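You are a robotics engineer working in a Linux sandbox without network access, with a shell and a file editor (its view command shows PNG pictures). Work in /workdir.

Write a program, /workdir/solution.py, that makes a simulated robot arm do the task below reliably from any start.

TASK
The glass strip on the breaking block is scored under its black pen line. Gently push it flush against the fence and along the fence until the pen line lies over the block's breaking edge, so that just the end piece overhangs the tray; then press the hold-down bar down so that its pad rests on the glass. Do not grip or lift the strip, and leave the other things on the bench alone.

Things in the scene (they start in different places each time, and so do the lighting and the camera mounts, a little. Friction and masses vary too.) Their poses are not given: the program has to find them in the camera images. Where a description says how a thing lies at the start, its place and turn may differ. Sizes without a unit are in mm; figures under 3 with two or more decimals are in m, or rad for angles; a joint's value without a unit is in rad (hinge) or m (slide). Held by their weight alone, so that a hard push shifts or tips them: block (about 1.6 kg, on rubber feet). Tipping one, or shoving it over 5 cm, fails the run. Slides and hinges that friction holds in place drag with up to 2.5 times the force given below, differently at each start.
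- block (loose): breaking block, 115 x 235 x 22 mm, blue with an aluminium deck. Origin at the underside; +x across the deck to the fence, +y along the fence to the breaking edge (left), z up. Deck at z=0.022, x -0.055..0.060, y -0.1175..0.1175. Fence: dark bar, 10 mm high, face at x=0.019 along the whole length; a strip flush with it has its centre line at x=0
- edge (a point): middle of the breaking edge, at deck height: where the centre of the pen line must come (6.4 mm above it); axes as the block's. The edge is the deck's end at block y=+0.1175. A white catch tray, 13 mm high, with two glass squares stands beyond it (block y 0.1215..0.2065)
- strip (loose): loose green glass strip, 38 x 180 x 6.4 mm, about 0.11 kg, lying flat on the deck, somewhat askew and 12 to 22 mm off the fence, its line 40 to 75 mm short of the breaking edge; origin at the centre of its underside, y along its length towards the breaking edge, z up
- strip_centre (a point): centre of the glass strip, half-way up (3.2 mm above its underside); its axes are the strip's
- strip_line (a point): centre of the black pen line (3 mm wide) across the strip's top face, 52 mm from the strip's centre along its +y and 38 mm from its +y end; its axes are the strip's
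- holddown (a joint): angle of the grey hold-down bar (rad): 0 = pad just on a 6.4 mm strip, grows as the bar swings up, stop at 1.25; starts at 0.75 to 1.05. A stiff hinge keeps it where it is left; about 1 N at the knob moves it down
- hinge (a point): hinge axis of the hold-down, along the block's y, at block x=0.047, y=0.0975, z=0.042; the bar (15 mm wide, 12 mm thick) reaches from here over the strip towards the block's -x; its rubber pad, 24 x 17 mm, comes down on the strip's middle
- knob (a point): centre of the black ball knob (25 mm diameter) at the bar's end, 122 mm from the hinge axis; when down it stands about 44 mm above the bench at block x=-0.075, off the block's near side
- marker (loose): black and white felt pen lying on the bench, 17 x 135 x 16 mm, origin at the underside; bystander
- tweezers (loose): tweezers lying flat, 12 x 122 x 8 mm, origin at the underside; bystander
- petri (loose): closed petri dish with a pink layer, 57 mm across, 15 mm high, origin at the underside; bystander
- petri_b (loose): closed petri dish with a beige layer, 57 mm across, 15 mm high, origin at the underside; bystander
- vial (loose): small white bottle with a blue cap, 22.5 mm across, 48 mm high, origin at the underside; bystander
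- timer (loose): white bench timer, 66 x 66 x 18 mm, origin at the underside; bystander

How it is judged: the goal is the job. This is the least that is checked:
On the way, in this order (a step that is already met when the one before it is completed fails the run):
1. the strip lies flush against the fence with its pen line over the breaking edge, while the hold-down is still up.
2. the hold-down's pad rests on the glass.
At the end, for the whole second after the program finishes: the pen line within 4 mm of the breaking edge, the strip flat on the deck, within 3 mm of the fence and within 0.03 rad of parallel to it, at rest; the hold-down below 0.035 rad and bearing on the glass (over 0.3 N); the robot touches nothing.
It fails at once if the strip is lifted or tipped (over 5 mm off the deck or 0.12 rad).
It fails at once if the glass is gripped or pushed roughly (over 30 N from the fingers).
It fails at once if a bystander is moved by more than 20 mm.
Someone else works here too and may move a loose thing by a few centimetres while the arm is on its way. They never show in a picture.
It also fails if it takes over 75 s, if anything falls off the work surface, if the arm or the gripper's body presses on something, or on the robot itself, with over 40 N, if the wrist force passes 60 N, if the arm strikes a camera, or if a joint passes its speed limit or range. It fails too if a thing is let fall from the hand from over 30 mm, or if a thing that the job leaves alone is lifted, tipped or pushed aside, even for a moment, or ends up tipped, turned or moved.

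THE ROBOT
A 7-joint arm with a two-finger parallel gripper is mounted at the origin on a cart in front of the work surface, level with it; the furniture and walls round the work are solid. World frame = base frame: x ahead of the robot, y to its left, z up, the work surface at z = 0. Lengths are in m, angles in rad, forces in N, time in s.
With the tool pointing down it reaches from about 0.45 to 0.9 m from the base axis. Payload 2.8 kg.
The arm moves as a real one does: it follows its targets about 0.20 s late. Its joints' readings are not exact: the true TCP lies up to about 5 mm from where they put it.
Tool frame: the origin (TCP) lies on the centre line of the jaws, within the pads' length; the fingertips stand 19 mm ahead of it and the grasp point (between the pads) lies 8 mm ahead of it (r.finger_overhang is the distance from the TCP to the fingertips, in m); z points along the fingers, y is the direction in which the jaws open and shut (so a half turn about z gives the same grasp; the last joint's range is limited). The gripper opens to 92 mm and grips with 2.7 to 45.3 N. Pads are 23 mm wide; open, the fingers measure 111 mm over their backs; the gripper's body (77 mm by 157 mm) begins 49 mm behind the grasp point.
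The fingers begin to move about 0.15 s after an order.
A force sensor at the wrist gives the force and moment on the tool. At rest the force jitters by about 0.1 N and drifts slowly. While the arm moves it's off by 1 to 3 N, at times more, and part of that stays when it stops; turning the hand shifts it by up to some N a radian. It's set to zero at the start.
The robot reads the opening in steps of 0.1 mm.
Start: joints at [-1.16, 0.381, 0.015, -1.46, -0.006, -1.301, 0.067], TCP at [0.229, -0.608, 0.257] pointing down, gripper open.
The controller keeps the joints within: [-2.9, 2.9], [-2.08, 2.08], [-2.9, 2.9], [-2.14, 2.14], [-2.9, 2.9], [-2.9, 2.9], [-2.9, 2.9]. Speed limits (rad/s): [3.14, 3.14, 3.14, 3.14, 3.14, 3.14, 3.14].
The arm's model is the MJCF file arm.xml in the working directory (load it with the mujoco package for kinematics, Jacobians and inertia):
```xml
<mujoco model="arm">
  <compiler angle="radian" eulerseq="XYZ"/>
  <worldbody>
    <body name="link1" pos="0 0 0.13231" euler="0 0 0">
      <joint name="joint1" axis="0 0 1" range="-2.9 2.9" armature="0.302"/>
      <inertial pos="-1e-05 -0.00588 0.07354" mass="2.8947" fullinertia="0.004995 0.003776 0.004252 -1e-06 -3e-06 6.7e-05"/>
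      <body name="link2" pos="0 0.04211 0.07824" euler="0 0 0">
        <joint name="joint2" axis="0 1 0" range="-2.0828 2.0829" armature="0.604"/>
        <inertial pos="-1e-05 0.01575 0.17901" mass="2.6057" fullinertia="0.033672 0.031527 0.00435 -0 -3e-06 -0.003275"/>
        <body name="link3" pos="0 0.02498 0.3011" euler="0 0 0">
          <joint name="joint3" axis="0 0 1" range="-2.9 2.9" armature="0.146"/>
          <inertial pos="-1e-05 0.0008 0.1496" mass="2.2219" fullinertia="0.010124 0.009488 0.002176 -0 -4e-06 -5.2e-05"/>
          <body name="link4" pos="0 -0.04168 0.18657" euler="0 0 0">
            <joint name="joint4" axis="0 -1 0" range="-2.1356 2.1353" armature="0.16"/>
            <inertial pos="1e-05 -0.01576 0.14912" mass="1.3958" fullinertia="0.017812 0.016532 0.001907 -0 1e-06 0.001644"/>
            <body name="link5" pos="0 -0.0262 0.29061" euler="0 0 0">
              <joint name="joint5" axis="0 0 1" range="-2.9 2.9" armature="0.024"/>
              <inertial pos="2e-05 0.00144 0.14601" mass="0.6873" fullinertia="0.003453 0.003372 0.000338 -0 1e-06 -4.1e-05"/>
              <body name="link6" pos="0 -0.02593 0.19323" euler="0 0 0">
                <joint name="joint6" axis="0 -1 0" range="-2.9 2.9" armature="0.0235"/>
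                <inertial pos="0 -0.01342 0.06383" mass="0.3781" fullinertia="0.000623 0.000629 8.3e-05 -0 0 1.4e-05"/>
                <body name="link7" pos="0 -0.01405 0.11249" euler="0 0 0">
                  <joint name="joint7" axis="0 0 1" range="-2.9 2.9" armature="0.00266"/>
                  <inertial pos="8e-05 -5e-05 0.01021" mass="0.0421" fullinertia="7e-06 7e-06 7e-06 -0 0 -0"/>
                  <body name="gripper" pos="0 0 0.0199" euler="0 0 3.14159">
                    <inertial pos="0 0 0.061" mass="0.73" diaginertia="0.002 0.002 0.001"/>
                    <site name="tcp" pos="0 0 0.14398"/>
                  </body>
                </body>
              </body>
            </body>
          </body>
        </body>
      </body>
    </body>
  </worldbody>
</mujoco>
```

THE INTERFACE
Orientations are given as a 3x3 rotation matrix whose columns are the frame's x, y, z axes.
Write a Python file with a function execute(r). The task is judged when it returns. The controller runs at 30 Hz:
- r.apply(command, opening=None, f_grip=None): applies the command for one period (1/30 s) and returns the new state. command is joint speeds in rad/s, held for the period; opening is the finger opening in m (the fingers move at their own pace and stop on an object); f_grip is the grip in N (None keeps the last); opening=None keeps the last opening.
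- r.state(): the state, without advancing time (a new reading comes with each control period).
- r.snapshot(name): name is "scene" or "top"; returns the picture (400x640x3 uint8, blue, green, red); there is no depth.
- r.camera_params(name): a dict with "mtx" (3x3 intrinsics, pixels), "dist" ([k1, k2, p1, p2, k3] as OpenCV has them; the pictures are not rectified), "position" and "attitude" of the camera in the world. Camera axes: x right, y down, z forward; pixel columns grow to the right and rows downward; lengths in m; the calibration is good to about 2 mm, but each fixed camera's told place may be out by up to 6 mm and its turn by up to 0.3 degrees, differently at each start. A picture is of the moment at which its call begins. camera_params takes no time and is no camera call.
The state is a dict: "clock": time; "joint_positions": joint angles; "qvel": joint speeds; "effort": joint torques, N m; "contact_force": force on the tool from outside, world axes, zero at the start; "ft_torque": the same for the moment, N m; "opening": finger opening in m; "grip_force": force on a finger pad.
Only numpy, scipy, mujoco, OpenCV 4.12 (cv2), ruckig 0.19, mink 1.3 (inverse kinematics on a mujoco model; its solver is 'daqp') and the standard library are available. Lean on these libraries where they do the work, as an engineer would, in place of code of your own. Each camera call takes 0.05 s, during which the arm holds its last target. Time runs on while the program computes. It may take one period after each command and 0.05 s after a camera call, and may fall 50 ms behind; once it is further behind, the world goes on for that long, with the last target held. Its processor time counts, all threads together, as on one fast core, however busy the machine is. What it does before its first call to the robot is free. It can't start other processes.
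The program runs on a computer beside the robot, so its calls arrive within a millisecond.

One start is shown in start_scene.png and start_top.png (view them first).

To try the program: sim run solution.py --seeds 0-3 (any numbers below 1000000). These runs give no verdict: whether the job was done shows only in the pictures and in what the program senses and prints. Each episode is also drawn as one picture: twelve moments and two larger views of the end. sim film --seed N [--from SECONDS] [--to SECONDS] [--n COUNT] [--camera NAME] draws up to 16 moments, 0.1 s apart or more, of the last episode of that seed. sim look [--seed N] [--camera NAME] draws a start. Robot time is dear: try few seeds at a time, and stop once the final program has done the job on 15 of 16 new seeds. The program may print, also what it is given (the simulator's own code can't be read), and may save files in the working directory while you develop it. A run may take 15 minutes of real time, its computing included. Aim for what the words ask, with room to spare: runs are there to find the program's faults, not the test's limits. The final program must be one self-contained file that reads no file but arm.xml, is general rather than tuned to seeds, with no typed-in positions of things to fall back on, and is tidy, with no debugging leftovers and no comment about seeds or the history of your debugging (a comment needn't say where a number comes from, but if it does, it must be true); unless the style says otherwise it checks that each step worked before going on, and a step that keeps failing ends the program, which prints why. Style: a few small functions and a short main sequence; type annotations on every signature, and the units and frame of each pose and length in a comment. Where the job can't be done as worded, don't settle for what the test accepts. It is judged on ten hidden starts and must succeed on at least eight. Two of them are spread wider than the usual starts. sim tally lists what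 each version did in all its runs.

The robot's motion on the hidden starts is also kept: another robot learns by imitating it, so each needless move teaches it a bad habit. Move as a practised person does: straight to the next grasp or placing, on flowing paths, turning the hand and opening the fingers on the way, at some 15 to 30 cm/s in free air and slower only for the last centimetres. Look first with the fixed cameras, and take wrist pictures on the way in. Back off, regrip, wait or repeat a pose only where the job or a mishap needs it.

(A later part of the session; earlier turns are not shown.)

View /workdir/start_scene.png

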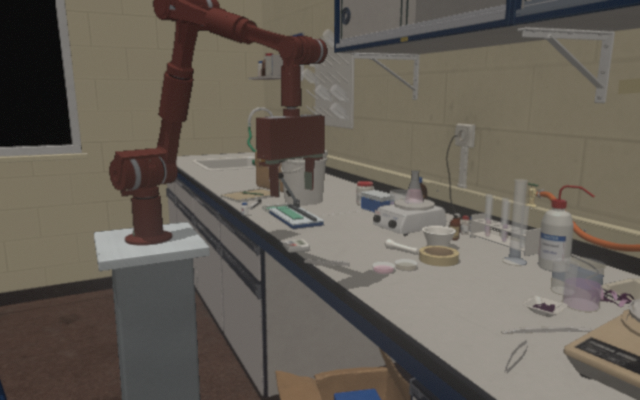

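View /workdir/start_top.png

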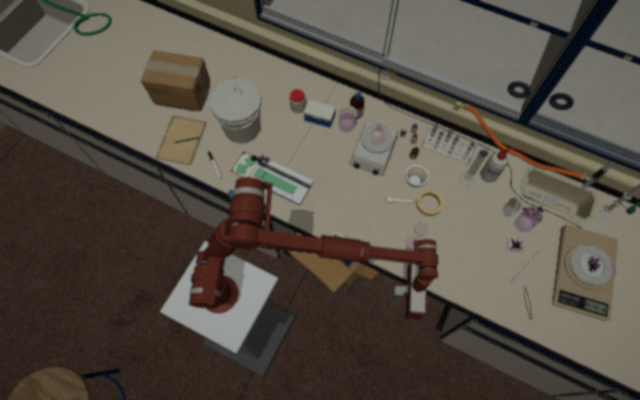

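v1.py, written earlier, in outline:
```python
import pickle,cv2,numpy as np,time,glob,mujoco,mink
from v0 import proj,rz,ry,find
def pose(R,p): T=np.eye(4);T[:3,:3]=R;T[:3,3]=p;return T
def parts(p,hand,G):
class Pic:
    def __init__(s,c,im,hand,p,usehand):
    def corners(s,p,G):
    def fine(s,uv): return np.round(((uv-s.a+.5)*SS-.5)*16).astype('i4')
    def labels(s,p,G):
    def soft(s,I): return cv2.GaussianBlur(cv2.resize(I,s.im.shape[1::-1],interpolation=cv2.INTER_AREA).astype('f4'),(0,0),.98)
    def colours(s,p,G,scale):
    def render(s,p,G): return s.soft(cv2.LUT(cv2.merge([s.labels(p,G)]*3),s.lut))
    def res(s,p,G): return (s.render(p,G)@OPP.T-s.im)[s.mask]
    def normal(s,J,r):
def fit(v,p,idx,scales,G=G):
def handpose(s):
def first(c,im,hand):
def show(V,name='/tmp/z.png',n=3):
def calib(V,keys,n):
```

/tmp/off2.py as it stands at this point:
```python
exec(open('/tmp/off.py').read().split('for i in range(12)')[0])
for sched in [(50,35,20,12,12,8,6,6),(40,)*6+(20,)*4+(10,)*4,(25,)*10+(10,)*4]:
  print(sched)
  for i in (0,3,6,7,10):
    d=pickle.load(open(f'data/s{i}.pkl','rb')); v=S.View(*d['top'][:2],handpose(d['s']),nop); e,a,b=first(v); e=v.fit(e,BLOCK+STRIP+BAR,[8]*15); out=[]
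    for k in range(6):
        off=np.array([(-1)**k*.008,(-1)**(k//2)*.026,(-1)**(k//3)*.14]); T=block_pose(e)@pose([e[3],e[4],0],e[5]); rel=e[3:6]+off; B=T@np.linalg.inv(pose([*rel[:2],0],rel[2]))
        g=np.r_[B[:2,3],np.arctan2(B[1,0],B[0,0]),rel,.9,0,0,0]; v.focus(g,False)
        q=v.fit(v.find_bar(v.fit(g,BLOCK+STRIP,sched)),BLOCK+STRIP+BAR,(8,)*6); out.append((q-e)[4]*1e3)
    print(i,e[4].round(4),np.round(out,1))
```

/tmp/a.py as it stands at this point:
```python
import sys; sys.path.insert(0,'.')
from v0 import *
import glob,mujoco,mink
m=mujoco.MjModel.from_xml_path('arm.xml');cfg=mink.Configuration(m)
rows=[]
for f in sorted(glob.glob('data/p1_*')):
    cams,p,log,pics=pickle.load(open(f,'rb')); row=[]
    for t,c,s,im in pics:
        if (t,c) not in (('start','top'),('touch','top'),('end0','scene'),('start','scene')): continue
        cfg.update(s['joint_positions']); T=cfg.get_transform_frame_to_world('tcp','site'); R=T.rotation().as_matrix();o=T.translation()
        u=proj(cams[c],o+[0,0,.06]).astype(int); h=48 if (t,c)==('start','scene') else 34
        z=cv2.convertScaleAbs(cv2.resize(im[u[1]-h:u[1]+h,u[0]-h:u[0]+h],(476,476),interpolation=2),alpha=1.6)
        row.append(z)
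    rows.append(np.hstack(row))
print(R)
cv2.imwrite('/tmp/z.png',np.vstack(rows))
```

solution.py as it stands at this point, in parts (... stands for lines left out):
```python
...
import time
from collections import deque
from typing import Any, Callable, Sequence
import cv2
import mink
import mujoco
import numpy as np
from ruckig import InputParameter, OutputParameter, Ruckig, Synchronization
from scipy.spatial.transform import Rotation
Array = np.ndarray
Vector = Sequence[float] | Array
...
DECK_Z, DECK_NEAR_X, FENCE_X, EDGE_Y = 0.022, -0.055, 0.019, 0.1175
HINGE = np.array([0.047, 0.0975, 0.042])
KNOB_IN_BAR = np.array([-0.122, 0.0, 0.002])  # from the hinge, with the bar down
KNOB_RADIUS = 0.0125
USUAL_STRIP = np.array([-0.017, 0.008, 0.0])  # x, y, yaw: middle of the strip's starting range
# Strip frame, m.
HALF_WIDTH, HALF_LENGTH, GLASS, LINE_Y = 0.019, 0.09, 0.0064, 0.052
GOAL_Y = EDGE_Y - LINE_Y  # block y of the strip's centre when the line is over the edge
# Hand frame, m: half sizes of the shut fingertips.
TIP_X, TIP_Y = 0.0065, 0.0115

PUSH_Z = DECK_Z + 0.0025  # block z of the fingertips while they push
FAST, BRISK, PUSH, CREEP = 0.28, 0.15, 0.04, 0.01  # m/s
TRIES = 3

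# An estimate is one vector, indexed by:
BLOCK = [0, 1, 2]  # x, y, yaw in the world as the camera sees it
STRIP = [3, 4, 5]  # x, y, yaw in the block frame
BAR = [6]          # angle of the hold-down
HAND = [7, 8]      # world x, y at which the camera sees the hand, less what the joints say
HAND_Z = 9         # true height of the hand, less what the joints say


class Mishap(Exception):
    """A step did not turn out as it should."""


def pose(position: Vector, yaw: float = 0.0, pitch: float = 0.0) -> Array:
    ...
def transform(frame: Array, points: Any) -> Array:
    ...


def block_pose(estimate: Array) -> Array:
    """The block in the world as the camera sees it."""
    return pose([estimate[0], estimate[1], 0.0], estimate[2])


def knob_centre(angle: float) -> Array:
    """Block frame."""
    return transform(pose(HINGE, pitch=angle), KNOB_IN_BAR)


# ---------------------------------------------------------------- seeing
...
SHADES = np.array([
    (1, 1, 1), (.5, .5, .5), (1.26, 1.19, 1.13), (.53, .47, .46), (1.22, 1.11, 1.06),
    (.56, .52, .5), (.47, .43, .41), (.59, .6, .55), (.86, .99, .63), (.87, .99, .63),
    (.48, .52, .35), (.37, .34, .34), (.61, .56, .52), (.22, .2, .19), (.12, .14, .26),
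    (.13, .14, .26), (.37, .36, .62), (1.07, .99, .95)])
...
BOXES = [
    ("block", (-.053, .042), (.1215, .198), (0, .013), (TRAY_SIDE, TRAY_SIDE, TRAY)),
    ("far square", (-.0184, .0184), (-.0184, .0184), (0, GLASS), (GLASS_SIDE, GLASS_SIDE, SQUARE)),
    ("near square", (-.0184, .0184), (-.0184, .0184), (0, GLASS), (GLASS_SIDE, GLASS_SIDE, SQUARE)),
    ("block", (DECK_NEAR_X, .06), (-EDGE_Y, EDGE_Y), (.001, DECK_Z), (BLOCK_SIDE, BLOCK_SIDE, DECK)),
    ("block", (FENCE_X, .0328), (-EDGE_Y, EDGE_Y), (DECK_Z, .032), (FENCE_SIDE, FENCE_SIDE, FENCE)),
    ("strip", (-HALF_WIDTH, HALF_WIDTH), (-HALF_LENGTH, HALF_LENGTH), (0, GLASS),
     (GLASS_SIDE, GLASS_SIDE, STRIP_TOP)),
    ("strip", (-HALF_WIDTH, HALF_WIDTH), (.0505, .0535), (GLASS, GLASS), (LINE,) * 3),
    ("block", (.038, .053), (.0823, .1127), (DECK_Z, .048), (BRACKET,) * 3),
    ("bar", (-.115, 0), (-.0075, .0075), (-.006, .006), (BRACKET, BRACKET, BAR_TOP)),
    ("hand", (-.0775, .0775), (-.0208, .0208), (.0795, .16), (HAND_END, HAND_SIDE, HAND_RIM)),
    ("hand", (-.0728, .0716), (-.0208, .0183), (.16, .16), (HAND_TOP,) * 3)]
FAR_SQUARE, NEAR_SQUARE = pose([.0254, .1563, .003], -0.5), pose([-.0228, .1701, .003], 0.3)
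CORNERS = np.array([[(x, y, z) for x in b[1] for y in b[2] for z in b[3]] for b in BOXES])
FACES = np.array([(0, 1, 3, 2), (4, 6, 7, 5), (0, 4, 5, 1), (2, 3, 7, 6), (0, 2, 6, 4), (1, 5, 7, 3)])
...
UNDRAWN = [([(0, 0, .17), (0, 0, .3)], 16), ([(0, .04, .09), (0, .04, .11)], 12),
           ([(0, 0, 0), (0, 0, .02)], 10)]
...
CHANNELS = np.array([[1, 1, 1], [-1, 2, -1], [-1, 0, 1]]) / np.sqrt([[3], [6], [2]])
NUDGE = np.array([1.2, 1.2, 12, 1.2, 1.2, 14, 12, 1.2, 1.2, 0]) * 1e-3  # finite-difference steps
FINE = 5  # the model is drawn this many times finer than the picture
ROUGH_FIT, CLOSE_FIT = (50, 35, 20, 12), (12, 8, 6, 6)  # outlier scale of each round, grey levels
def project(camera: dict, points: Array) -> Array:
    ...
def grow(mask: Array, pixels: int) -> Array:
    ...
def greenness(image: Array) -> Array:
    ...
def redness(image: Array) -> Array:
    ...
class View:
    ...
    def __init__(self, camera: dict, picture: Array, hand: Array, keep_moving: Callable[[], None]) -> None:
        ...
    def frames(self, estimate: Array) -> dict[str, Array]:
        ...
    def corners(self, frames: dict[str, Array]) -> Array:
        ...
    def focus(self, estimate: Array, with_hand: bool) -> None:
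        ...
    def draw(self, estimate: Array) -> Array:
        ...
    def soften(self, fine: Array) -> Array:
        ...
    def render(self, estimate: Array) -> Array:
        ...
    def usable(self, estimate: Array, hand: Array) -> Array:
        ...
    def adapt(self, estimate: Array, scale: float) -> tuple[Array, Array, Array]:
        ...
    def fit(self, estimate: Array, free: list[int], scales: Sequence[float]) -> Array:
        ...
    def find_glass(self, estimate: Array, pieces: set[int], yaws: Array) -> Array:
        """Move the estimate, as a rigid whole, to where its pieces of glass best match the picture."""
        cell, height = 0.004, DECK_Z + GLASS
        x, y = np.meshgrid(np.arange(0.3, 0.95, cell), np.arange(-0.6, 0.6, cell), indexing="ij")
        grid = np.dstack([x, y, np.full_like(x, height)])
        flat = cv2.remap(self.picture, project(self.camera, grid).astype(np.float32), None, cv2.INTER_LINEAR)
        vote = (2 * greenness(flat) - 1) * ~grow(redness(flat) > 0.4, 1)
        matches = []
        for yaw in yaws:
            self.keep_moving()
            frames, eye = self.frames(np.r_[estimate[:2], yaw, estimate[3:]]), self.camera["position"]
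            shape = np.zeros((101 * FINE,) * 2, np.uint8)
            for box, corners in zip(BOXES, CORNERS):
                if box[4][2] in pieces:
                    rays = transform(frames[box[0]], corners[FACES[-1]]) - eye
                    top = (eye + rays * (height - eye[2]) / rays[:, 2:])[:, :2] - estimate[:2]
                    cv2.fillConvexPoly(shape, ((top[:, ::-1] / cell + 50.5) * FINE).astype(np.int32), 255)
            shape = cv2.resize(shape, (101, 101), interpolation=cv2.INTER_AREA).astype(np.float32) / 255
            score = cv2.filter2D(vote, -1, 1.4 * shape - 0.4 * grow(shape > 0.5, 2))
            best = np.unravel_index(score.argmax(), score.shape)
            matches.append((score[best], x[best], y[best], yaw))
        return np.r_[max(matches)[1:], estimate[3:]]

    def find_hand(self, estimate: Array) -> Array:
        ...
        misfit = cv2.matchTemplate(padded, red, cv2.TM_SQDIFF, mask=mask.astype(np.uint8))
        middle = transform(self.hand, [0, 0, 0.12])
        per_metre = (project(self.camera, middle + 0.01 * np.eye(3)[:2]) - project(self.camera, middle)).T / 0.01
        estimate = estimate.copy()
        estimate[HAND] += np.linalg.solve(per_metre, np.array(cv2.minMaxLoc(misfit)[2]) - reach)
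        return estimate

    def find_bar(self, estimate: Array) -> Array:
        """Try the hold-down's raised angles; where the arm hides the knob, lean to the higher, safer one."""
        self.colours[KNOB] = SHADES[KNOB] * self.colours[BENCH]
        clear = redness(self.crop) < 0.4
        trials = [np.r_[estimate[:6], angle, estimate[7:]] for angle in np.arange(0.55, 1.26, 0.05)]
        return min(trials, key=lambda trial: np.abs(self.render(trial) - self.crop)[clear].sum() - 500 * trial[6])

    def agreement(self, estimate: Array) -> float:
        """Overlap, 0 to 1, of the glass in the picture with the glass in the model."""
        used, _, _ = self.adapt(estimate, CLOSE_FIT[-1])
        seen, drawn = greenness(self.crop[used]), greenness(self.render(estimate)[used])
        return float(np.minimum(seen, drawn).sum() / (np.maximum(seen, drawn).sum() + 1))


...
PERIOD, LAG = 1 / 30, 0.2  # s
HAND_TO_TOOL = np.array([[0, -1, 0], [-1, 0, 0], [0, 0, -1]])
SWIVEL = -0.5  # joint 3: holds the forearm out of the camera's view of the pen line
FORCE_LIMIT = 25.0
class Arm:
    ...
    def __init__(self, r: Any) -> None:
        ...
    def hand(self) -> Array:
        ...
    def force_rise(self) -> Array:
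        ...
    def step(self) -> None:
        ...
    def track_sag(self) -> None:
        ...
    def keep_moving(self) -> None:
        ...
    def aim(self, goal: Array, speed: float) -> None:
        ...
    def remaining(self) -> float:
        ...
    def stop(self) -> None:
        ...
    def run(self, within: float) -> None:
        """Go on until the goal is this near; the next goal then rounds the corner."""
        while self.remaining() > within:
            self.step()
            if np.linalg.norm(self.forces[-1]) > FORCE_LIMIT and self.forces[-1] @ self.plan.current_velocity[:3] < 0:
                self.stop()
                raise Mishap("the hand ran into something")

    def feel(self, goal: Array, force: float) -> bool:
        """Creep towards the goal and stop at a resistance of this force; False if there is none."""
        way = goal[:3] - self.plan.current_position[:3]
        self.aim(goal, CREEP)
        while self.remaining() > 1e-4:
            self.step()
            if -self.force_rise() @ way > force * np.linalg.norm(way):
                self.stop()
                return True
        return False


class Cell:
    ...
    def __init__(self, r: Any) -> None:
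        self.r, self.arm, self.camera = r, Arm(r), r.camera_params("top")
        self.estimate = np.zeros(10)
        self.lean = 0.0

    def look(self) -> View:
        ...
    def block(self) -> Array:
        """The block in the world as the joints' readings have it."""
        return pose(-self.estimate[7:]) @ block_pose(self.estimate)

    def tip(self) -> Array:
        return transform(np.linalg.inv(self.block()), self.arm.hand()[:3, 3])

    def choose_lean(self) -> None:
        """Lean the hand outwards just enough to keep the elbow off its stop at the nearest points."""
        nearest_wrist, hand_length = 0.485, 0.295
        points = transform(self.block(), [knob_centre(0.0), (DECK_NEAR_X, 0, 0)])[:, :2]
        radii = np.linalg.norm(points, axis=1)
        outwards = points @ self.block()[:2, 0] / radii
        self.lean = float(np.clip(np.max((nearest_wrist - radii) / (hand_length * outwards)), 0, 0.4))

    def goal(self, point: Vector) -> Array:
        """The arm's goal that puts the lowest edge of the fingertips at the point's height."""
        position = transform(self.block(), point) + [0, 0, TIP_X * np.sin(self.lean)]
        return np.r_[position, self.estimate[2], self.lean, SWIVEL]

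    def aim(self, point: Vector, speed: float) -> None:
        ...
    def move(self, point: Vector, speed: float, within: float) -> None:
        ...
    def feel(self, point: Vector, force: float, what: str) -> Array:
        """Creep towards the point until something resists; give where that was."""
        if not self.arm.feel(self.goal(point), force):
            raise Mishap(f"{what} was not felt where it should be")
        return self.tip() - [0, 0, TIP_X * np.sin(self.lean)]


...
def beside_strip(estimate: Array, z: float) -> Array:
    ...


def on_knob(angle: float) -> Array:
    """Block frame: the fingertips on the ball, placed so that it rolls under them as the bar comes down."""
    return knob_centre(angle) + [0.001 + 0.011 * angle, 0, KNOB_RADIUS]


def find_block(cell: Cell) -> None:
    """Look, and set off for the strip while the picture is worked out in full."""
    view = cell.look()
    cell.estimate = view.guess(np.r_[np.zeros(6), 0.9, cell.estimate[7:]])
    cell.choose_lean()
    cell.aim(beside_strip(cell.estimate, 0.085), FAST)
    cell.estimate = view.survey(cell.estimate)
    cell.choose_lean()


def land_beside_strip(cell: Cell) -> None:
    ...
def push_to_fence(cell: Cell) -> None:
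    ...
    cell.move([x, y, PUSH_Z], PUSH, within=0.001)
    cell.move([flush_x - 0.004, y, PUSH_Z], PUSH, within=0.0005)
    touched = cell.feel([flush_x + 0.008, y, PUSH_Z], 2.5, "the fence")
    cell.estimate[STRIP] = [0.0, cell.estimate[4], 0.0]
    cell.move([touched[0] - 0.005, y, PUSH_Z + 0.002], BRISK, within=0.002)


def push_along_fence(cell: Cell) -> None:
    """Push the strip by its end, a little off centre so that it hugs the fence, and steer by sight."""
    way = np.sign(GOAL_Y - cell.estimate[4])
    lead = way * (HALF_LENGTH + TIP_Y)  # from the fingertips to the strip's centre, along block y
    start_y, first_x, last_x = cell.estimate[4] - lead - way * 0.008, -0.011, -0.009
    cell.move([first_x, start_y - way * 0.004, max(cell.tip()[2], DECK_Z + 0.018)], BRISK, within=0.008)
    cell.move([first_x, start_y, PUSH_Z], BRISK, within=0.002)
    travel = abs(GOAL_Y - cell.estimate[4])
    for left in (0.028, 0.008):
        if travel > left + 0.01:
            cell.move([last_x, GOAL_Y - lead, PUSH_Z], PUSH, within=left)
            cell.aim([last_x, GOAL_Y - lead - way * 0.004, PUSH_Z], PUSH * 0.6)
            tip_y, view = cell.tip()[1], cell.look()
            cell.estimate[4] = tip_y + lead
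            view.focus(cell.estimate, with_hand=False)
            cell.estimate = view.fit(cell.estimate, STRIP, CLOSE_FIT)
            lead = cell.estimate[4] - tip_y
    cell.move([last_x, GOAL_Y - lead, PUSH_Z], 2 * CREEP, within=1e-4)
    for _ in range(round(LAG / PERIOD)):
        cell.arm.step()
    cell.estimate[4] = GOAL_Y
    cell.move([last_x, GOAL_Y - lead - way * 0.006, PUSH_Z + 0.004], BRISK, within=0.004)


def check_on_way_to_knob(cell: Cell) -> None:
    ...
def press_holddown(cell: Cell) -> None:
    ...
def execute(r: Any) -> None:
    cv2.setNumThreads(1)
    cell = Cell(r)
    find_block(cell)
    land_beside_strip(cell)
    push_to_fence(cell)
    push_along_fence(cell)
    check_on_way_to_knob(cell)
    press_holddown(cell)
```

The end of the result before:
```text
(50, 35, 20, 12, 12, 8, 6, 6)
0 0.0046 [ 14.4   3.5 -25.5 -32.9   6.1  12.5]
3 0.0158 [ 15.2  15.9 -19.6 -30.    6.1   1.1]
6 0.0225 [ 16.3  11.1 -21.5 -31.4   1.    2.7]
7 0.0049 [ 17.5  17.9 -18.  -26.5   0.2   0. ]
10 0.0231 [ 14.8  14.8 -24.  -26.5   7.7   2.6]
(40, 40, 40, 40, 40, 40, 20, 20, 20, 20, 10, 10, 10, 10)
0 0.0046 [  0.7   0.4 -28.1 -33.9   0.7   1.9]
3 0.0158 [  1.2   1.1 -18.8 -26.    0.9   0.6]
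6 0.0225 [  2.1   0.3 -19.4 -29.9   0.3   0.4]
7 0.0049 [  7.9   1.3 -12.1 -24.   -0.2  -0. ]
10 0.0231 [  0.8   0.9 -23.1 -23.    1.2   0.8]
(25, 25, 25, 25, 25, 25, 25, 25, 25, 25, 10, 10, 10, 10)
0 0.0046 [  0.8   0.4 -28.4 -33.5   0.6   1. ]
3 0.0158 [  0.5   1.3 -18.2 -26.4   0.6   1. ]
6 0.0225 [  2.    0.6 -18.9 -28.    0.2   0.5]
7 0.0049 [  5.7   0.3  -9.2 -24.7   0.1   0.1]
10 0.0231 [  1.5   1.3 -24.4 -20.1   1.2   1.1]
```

```bash
cd /workdir; python - <<'E'
s=open('solution.py').read()
a=s.index("    def find_bar(");b=s.index("    def agreement(")
s=s[:a]+'''    def misfit(self, estimate: Array) -> float:
        """Summed difference between the picture and the model, where the robot is not in the way."""
        return float(np.abs((self.render(estimate) - self.crop) @ CHANNELS.T)[redness(self.crop) < 0.4].sum())

    def find_block(self, estimate: Array) -> Array:
        """Keep the strip where it is and search for the block under it, one axis at a time."""
        searches = [(2, np.arange(-0.18, 0.19, 0.03)), (0, np.arange(-0.032, -0.003, 0.004)),
                    (1, np.arange(-0.028, 0.046, 0.004))]
        for axis, values in searches * 2:
            places = [np.where(np.arange(3) == axis, value, estimate[STRIP]) for value in values]
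            estimate = min((with_block_moved(estimate, place) for place in places), key=self.misfit)
        return estimate

    def find_bar(self, estimate: Array) -> Array:
        """Try the hold-down's raised angles; if the arm hides the knob, favour the higher, safer ones."""
        self.colours[KNOB] = SHADES[KNOB] * self.colours[BENCH]
        trials = [np.r_[estimate[:6], angle, estimate[7:]] for angle in np.arange(0.55, 1.26, 0.05)]
        return min(trials, key=lambda trial: self.misfit(trial) - 300 * trial[6])

'''+s[b:]
s=s.replace('''def knob_centre(''','''def with_block_moved(estimate: Array, strip: Array) -> Array:
    """The estimate with its block moved so that the unmoved strip has this x, y, yaw on it."""
    centre = transform(block_pose(estimate), [estimate[3], estimate[4], 0.0])
    yaw = estimate[2] + estimate[5] - strip[2]
    origin = transform(pose(centre, yaw), [-strip[0], -strip[1], 0.0])
    return np.r_[origin[:2], yaw, strip, estimate[6:]]


def knob_centre(''')
open('solution.py','w').write(s)
E
cat > /tmp/off2.py <<'E'
exec(open('/tmp/off.py').read().split('for i in range(12)')[0])
for i in range(12):
    d=pickle.load(open(f'data/s{i}.pkl','rb')); v=S.View(*d['top'][:2],handpose(d['s']),nop); e,a,b=first(v); e=v.fit(e,BLOCK+STRIP+BAR,[8]*15); out=[]
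    for k in range(6):
        off=np.array([(-1)**k*.008,(-1)**(k//2)*.026,(-1)**(k//3)*.14]); g=with_block_moved(e,e[3:6]+off); g[:3]+=rng.uniform(-1,1,3)*[.002,.002,.03]; g[6]=.9; t=time.time(); v.focus(g,False)
        g=v.find_block(g); v.focus(g,False)
        q=v.fit(v.find_bar(v.fit(g,BLOCK+STRIP,ROUGH_FIT)),BLOCK+STRIP+BAR,CLOSE_FIT*2); out.append((q-e)[[4,6]]*1e3)
    print(i,e[[4,6]].round(4),np.round(out,1).T.tolist(),round(time.time()-t,2))
E
OPENBLAS_NUM_THREADS=1 python /tmp/off2.py
```

```text
0 [0.0046 0.9227] [[0.4, 0.4, 0.6, 0.4, 0.5, 0.4], [-11.7, -11.7, -11.3, -11.7, -12.9, -12.7]] 0.35
1 [0.0229 0.9214] [[0.2, 0.1, -0.1, -0.0, 0.2, 0.1], [-0.8, -1.6, -1.4, -0.9, -1.9, -1.8]] 0.73
2 [0.0065 0.9725] [[-0.2, -0.0, 0.0, 0.0, -0.0, -0.2], [-7.7, -9.0, -7.7, -6.6, -8.1, -8.8]] 0.62
3 [0.0158 0.8375] [[0.0, 0.1, 0.3, 0.0, 0.4, 0.2], [-0.7, -0.0, -0.3, 0.0, 0.2, -0.2]] 0.64
4 [0.0033 0.7695] [[-0.1, 0.3, 0.3, -0.2, 0.2, 0.2], [0.1, -0.4, -0.7, 0.3, 0.0, -0.1]] 0.6
5 [0.0041 1.0044] [[0.2, 0.4, -0.1, 0.2, 0.2, 0.5], [-0.1, 0.2, -0.8, -0.8, -1.0, -0.5]] 0.45
6 [0.0225 0.7622] [[0.5, 0.1, 0.3, 0.3, 0.2, 0.1], [3.1, 1.5, 2.0, 3.3, 3.0, 3.9]] 0.37
7 [0.0049 0.7894] [[0.0, 0.1, 0.1, 0.0, 0.1, 0.1], [3.6, 4.2, 3.8, 4.0, 3.7, 3.5]] 0.36
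8 [0.0122 0.9465] [[-0.2, -0.1, -0.0, -0.2, -0.2, -0.2], [0.0, 0.4, 0.1, -0.1, 0.2, 0.1]] 0.39
9 [0.021  0.9926] [[0.1, -0.2, 0.1, 0.1, 0.1, 0.1], [0.6, 0.6, 0.4, 0.7, 0.5, -1.1]] 0.43
10 [0.0231 1.0481] [[0.9, 1.0, 0.6, 0.8, 0.8, 0.7], [-0.9, -1.1, -0.1, -0.5, -1.0, -1.3]] 0.45
11 [-0.0053  0.8762] [[0.0, -0.0, -0.0, 0.0, -0.0, 0.0], [3.9, 2.5, 5.0, 3.5, 4.3, 2.0]] 0.43
```

```bash
cd /workdir; python - <<'E'
s=open('solution.py').read()
s=s.replace("(0, np.arange(-0.032, -0.003, 0.004)),\n                    (1, np.arange(-0.028, 0.046, 0.004))]","(0, np.arange(-0.032, 0.001, 0.004)),\n                    (1, np.arange(-0.028, 0.078, 0.004))]")
s=s.replace("np.arange(0.55, 1.26, 0.05)","np.arange(0.0, 1.26, 0.05)").replace("Try the hold-down's raised angles","Try the hold-down's angles")
s=s.replace("        return np.r_[max(matches)[1:], estimate[3:]]","""        score, *place = max(matches)
        if score < 0.2 * shape.sum():
            raise Mishap("the strip is nowhere to be seen")
        return np.r_[place, estimate[3:]]""")
a=s.index("def find_block(cell")
s=s[:a]+'''def is_flush(estimate: Array) -> bool:
    x, _, yaw = estimate[STRIP]
    return x > -0.002 and abs(yaw) < 0.02


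def is_lined_up(estimate: Array) -> bool:
    return is_flush(estimate) and abs(estimate[4] - GOAL_Y) < 0.0025


def survey(cell: Cell, set_off: bool) -> None:
    """Find the block, the strip and the hold-down afresh, setting off for the strip meanwhile if asked."""
    view = cell.look()
    unknown = np.r_[0.6, 0.0, 0.0, USUAL_STRIP, 0.9, cell.estimate[7:]]
    cell.estimate = view.find_glass(unknown, {STRIP_TOP}, np.arange(-0.9, 0.9, 0.06))
    if set_off:
        cell.aim(beside_strip(cell.estimate, HOVER_Z), FAST)
    view.focus(cell.estimate, with_hand=False)
    estimate = view.find_block(cell.estimate)
    view.focus(estimate, with_hand=False)
    estimate = view.find_bar(view.fit(estimate, BLOCK + STRIP, ROUGH_FIT))
    cell.estimate = view.fit(estimate, BLOCK + STRIP + BAR, CLOSE_FIT * 3)
    if view.agreement(cell.estimate) < AGREEMENT:
        raise Mishap("the block cannot be made out")


def approach(cell: Cell) -> None:
    """Come in beside the strip; on the way, register the camera to the hand and follow a moved block."""
    cell.move(beside_strip(cell.estimate, HOVER_Z), FAST, within=0.015)
    cell.aim(beside_strip(cell.estimate, DECK_Z + 0.025), 0.08)
    view = cell.look()
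    view.focus(cell.estimate, with_hand=True)
    cell.estimate = view.fit(view.find_hand(cell.estimate), HAND, CLOSE_FIT)
    if view.agreement(cell.estimate) < AGREEMENT:
        cell.aim(beside_strip(cell.estimate, DECK_Z + 0.045), 0.08)
        yaws = cell.estimate[2] + np.arange(-0.36, 0.37, 0.03)
        estimate = view.find_glass(cell.estimate, {STRIP_TOP, SQUARE}, yaws)
        view.focus(estimate, with_hand=True)
        estimate = view.fit(estimate, BLOCK + HAND, ROUGH_FIT[2:] + CLOSE_FIT)
        cell.estimate = view.fit(estimate, BLOCK + STRIP, CLOSE_FIT)
        if view.agreement(cell.estimate) < AGREEMENT:
            raise Mishap("the strip is no longer where it was")
    cell.move(beside_strip(cell.estimate, DECK_Z + 0.022), BRISK, within=0.01)


def touch_deck(cell: Cell) -> None:
    """Learn the hand's true height, which the joints give too roughly for a push on thin glass."""
    cell.move(beside_strip(cell.estimate, DECK_Z + 0.005), 0.08, within=0.001)
    touched = cell.feel(beside_strip(cell.estimate, DECK_Z - 0.009), 3.0, "the deck")
    # The camera looks at a slant, so the error in height had passed for a sideways one too.
    ray = cell.arm.hand()[:3, 3] - cell.camera["position"]
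    cell.estimate[7:] += (DECK_Z - touched[2]) * ray / ray[2]


def push_to_fence(cell: Cell) -> None:
    """Slide the strip across until the fence stops it."""
    x, y, _ = beside_strip(cell.estimate, PUSH_Z)
    flush_x = FENCE_X - 2 * HALF_WIDTH - TIP_X
    cell.move([x, y, PUSH_Z], PUSH, within=0.001)
    cell.move([flush_x - 0.003, y, PUSH_Z], PUSH, within=0.0005)
    touched = cell.feel([flush_x + 0.008, y, PUSH_Z], 2.5, "the fence")
    cell.estimate[STRIP] = [0.0, cell.estimate[4], 0.0]
    cell.move([touched[0] - 0.005, y, PUSH_Z + 0.002], BRISK, within=0.002)


def push_along_fence(cell: Cell) -> None:
    """Push the strip by its end, a little off centre so that it hugs the fence, and steer by sight."""
    travel = GOAL_Y - cell.estimate[4]
    way = np.sign(travel)
    lead = way * (HALF_LENGTH + TIP_Y)  # block y from the fingertips to the strip's centre
    first_x, last_x, first_y = -0.011, -0.009, cell.estimate[4] - lead - way * 0.008
    cell.move([first_x, first_y - way * 0.004, max(cell.tip()[2], DECK_Z + 0.018)], BRISK, within=0.008)
    cell.move([first_x, first_y, PUSH_Z], BRISK, within=0.002)
    for left in (0.022, 0.006):
        if abs(travel) > left + 0.012:
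            cell.move([last_x, GOAL_Y - lead, PUSH_Z], PUSH, within=left)
            cell.aim([last_x, GOAL_Y - lead - way * 0.002, PUSH_Z], PUSH)
            tip_y, view = cell.tip()[1], cell.look()
            cell.estimate[4] = tip_y + lead
            view.focus(cell.estimate, with_hand=False)
            cell.estimate = view.fit(cell.estimate, STRIP, CLOSE_FIT)
            lead = cell.estimate[4] - tip_y
    cell.move([last_x, GOAL_Y - lead, PUSH_Z], PUSH / 2, within=1e-4)
    cell.arm.settle()
    cell.estimate[4] = GOAL_Y
    cell.move([last_x, GOAL_Y - lead - way * 0.006, PUSH_Z + 0.004], BRISK, within=0.004)


def rise_to_knob(cell: Cell) -> None:
    """Go up and over to the knob, and measure the strip from there, where the hand hides little of it."""
    above = on_knob(cell.estimate[6]) + [0, 0, 0.025]
    x, y, _ = cell.tip()
    cell.move([x, y + 0.03 * (y < above[1]), above[2]], FAST, within=0.05)
    cell.move(above, FAST, within=0.001)
    view = cell.look()
    view.focus(cell.estimate, with_hand=False)
    cell.estimate = view.fit(cell.estimate, STRIP, CLOSE_FIT)


def line_up_strip(cell: Cell) -> None:
    if not is_flush(cell.estimate):
        approach(cell)
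        touch_deck(cell)
        push_to_fence(cell)
    if not is_lined_up(cell.estimate):
        push_along_fence(cell)
        rise_to_knob(cell)
    if not is_lined_up(cell.estimate):
        raise Mishap("the strip is not flush with its line over the edge")


def press_holddown(cell: Cell) -> None:
    """Follow the knob's arc down, press until the pad bears on the glass, and let go."""
    if not is_lined_up(cell.estimate):
        raise Mishap("the strip has shifted under the hold-down")
    cell.move(on_knob(cell.estimate[6]) + [0, 0, 0.025], BRISK, within=0.01)
    for angle in np.arange(cell.estimate[6], 0.06, -0.04):
        cell.move(on_knob(angle), 0.1, within=0.014)
    cell.move(on_knob(0.03), 0.1, within=0.001)
    touched = cell.feel(on_knob(0.0) - [0, 0, 0.008], 4.0, "the end of the hold-down's travel")
    if touched[2] > on_knob(0.025)[2]:
        raise Mishap("the hold-down stopped short of the glass")
    cell.move(touched + [0, 0, 0.06], BRISK, within=1e-4)
    cell.arm.settle()


def withdraw(cell: Cell) -> None:
    """After a mishap: rise, and go where the camera sees past the hand."""
    x, y, z = cell.tip()
    if z < CLEAR_Z - 0.02:
        cell.move([x, y, CLEAR_Z], BRISK, within=0.03)
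        cell.move([0.0, EDGE_Y, CLEAR_Z], FAST, within=0.001)
    cell.arm.settle()


def attempt(cell: Cell, step: Callable[[Cell], None], look_first: bool) -> bool:
    """Do a step; after a mishap, withdraw, look again and repeat it, a few times at most."""
    for tried in range(TRIES):
        try:
            if look_first or tried:
                survey(cell, set_off=not tried)
            step(cell)
            return True
        except Mishap as mishap:
            print(f"{step.__name__}: {mishap}")
            withdraw(cell)
    print(f"Giving up: {step.__name__} failed {TRIES} times.")
    return False


def execute(r: Any) -> None:
    cv2.setNumThreads(1)
    cell = Cell(r)
    if attempt(cell, line_up_strip, look_first=True):
        attempt(cell, press_holddown, look_first=False)
'''
s=s.replace("FAST, BRISK,","HOVER_Z, CLEAR_Z = 0.085, 0.24  # block z of the fingertips on the way in, and out of the camera's way\nFAST, BRISK,")
s=s.replace("TRIES = 3\n","TRIES = 3\nAGREEMENT = 0.77  # least overlap of the seen and the modelled glass for an estimate to be trusted\n")
s=s.replace("        self.lean = 0.0\n","")
s=s.replace("def choose_lean(self) -> None:","def lean(self) -> float:").replace('"""Lean the hand outwards just enough to keep the elbow off its stop at the nearest points."""','"""Outward lean of the hand that just keeps the elbow off its stop at the nearest points."""').replace("self.lean = float(np.clip","return float(np.clip").replace("np.sin(self.lean)","np.sin(self.lean())").replace("self.estimate[2], self.lean,","self.estimate[2], self.lean(),")
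s=s.replace('''    def feel(self, goal''','''    def settle(self) -> None:
        """Let the arm catch up with its command."""
        for _ in range(round(LAG / PERIOD)):
            self.step()

    def feel(self, goal''')
s=s.replace("HAND_Z = 9         # true height of the hand, less what the joints say\n","# and, last, the true height of the hand, less what the joints say.\n")
open('solution.py','w').write(s)
E
cat > harness.py <<'E'
import numpy as np, pickle, time, types, sys, traceback
S=types.ModuleType('S'); exec(compile(open('solution.py').read(),'solution.py','exec'),S.__dict__)
np.set_printoptions(precision=1,suppress=True,linewidth=170)
class R:
    def __init__(s,r): s.r=r; s.log=[]; s.pics=[]; s.finger_overhang=r.finger_overhang; s.tag=''; s.cell=None
    def state(s): return s.r.state()
    def camera_params(s,n): return s.r.camera_params(n)
    def snapshot(s,n):
        st=s.r.state(); im=s.r.snapshot(n); s.pics.append((s.tag,st,im,s.cell.estimate.copy())); return im
    def apply(s,*a,**k):
        st=s.r.apply(*a,**k); s.log.append((s.tag,st,a[0],s.cell.estimate.copy(),s.cell.arm.sag.copy())); return st
def run(r,inject=None):
    w=R(r); init=S.Cell.__init__
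    def i2(c,r): init(c,r); w.cell=c
    S.Cell.__init__=i2
    for n in 'survey approach touch_deck push_to_fence push_along_fence rise_to_knob press_holddown withdraw'.split():
        def wrap(f,n=n):
            def g(c,*a,**k):
                w.tag=n; i=len(w.log); f(c,*a,**k); F=max([np.linalg.norm(l[1]['contact_force']) for l in w.log[i:]]+[0])
                print(f"{n[:10]:10} t={r.state()['clock']:.1f} F={F:.1f}",c.estimate*1e3 if n in('survey','approach') else c.estimate[3:6]*1e3 if n=='rise_to_knob' else '', f'lean {c.lean():.2f}' if n=='survey' else '',*notes); notes.clear()
            return g
        setattr(S,n,wrap(getattr(S,n)))
    notes=[]; fe=S.Cell.feel; fi=S.View.fit; ag=S.View.agreement
    def feel(c,p,f,what): t=fe(c,p,f,what); notes.append(f'touch {t*1e3}'); return t
    def fit(v,e,free,sc):
        o=fi(v,e,free,sc)
        if w.tag=='push_along_fence': notes.append(f'[y{e[4]*1e3:.0f}: x{o[3]*1e3:.1f} dy{(o[4]-e[4])*1e3:+.1f} a{o[5]*1e3:.0f}]')
        return o
    def agr(v,e): a=ag(v,e); notes.append(f'agree {a:.2f}'); return a
    S.Cell.feel=feel; S.View.fit=fit; S.View.agreement=agr
    if inject: inject(S,w)
    try: S.execute(w)
    except Exception: traceback.print_exc(file=sys.stdout)
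    w.tag='end'; w.snapshot('scene'); w.snapshot('top')
    if VERIFY:
        c=w.cell
        c.move([-.075,.0975,.24],.25,.03); c.move([.02,.13,.30],.25,.001); c.arm.settle(); w.tag='verify'; w.snapshot('scene'); w.snapshot('top')
    name=f"data/run_{int(w.cell.estimate[0]*1e3)}_{int(-w.cell.estimate[1]*1e3)}.pkl"
    pickle.dump((dict(top=r.camera_params('top'),scene=r.camera_params('scene')),w.log,w.pics),open(name,'wb')); print(name)
VERIFY=True
def execute(r): run(r)
E
sim run harness.py --seeds 0-1
```

```text
seed 0: ran (16.68 s)
  peaks (forces smoothed over 0.04 s; joint_speed as a share of its limit): {'wrist_N': 18.48, 'joint_speed': 0.23}
  printed:
    survey     t=1.4 F=2.0 [ 596.3 -192.7 -295.7  -14.9   22.9   44.7  921.6    0.     0.     0. ] lean 0.00 agree 0.93
    approach   t=2.8 F=1.9 [ 596.3 -192.7 -295.7  -14.9   22.9   44.7  921.6    6.6    1.7    0. ]  agree 0.88
    touch_deck t=4.1 F=4.6   touch [-46.3  11.9  23.1]
    push_to_fe t=5.8 F=6.5   touch [-24.   12.9  24.6]
    push_along t=8.9 F=6.3   [y37: x-0.1 dy-1.3 a1] [y53: x0.0 dy+0.5 a1]
    rise_to_kn t=10.3 F=2.8 [ 0.1 64.3  4.8] 
    press_hold t=13.6 F=18.2   touch [-72.6  97.9  56.2]
    data/run_596_192.pkl
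seed 1: ran (17.08 s)
  peaks (forces smoothed over 0.04 s; joint_speed as a share of its limit): {'wrist_N': 13.37, 'joint_speed': 0.24}
  printed:
    survey     t=0.9 F=1.6 [ 550.6 -134.8  265.1  -19.7    4.9  -22.5  913.4    0.     0.     0. ] lean 0.10 agree 0.91
    approach   t=2.8 F=2.1 [ 550.6 -134.8  265.1  -19.7    4.9  -22.5  913.4   -3.5   11.     0. ]  agree 0.89
    touch_deck t=4.1 F=3.5   touch [-51.2   5.3  22.9]
    push_to_fe t=5.9 F=7.4   touch [-24.    5.7  24.5]
    push_along t=9.5 F=7.5   [y36: x0.3 dy+0.7 a-10] [y53: x0.4 dy+0.3 a-9]
    rise_to_kn t=10.9 F=2.4 [-0.5 66.3 -5.2] 
    press_hold t=14.1 F=13.9   touch [-73.3  98.6  56. ]
    data/run_550_134.pkl
seed 0 drawn, picture: /workdir/pics/film_18_0.png
seed 1 drawn, picture: /workdir/pics/film_18_1.png
2 run
```

View /workdir/pics/film_18_0.png

```bash
cd /workdir; cat > ana.py <<'E'
import sys,pickle,glob,cv2,numpy as np
import solution as S
from solution import *
from v1 import handpose
np.set_printoptions(precision=1,suppress=True,linewidth=170)
rows=[]
for f in sys.argv[1:]:
    cams,log,pics=pickle.load(open(f,'rb')); row=[]
    for n,(t,s,im,e) in enumerate(pics):
        e_=pics[-1][3]
        sc=t in('end','verify') and n+1<len(pics) and pics[n+1][0]==t
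        if t=='survey' or (t=='end' and sc and pics[-1][0]=='verify'): continue
        c=cams['scene' if sc else 'top']; u=project(c,transform(block_pose(e_),[0,.04,.04])).astype(int)
        row.append(cv2.resize(im[u[1]-40:u[1]+40,u[0]-45:u[0]+45],None,fx=3,fy=3,interpolation=2))
        if (t=='verify' or t=='end' and pics[-1][0]=='end') and not sc:
            v=View(c,im,handpose(s),lambda:None); e=e.copy(); e[6]=0; v.focus(e,False); a=v.fit(e,STRIP+BAR,CLOSE_FIT*3); b=v.fit(a,BLOCK+STRIP+BAR,CLOSE_FIT*3)
            print(f,'x,y-goal,yaw,bar',(a[3:7]-[0,GOAL_Y,0,0])*1e3,'block free',(b[3:7]-[0,GOAL_Y,0,0])*1e3,(b-a)[:3]*1e3)
    rows.append(np.hstack((row+[row[0]*0]*7)[:7]))
cv2.imwrite('/tmp/z.png',cv2.convertScaleAbs(np.vstack(rows),alpha=1.3))
E
python ana.py data/run_*
cat > trace.py <<'E'
import sys,pickle,cv2,numpy as np
from solution import *
from v1 import handpose
cams,log,pics=pickle.load(open(sys.argv[1],'rb'))
T=np.array([l[1]['clock'] for l in log]); e=log[-1][3]; B=np.linalg.inv(pose(-e[7:])@block_pose(e))
P=np.array([transform(B,handpose(l[1])[:3,3]) for l in log]); F=np.array([B[:3,:3]@l[1]['contact_force'] for l in log]); V=np.r_[0,np.linalg.norm(np.diff(P,axis=0),axis=1)/np.diff(T)]
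im=np.full((1200,1800,3),255,'u1'); col=[(0,0,255),(0,160,0),(255,0,0)]
def pl(Y,y0,lo,hi,grid):
    for g in grid: y=int(y0+290-(g-lo)/(hi-lo)*290); cv2.line(im,(0,y),(1800,y),(220,)*3); cv2.putText(im,str(g),(0,y),0,.45,0)
    for k,y in enumerate(np.atleast_2d(Y.T)): cv2.polylines(im,[np.c_[T/T[-1]*1790,y0+290-(y.clip(lo,hi)-lo)/(hi-lo)*290].astype('i4')],False,col[k])
pl(P*1e3,0,-130,200,[-100,-50,0,50,100,150]); pl(P[:,2]*1e3,300,20,45,[22,24.5,28.4,35]); pl(F,600,-10,20,[-5,0,5,10,15]); pl(V,900,0,.35,[0,.05,.1,.2,.3])
for t in range(int(T[-1])+1): x=int(t/T[-1]*1790); cv2.line(im,(x,0),(x,1200),(230,)*3); cv2.putText(im,str(t),(x,1195),0,.5,0)
cv2.imwrite('/tmp/t.png',im)
E
python trace.py data/run_596_192.pkl
```

View /tmp/z.png

View /tmp/t.png

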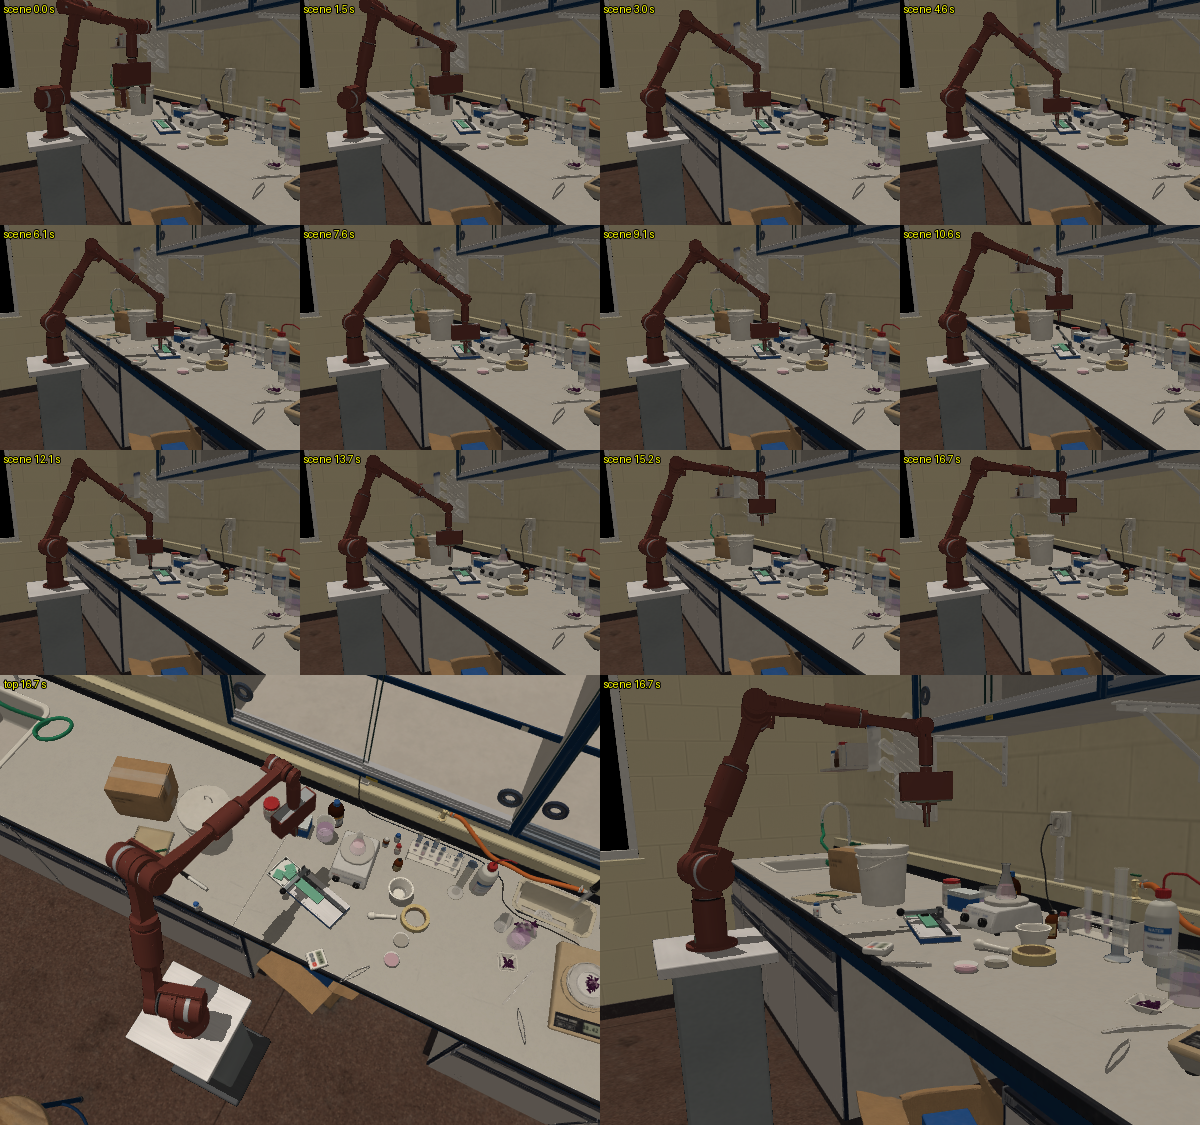

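```text
data/run_550_134.pkl x,y-goal,yaw,bar [ -0.8   1.    0.8 -10.2] block free [ -1.    1.5   1.6 -13.1] [ 0.2 -0.5 -1.2]
data/run_596_192.pkl x,y-goal,yaw,bar [ 1.6 -0.2  2.3 -5.4] block free [  0.    0.2  17.6 -19.4] [ 0.7 -0.3 -5.7]
```

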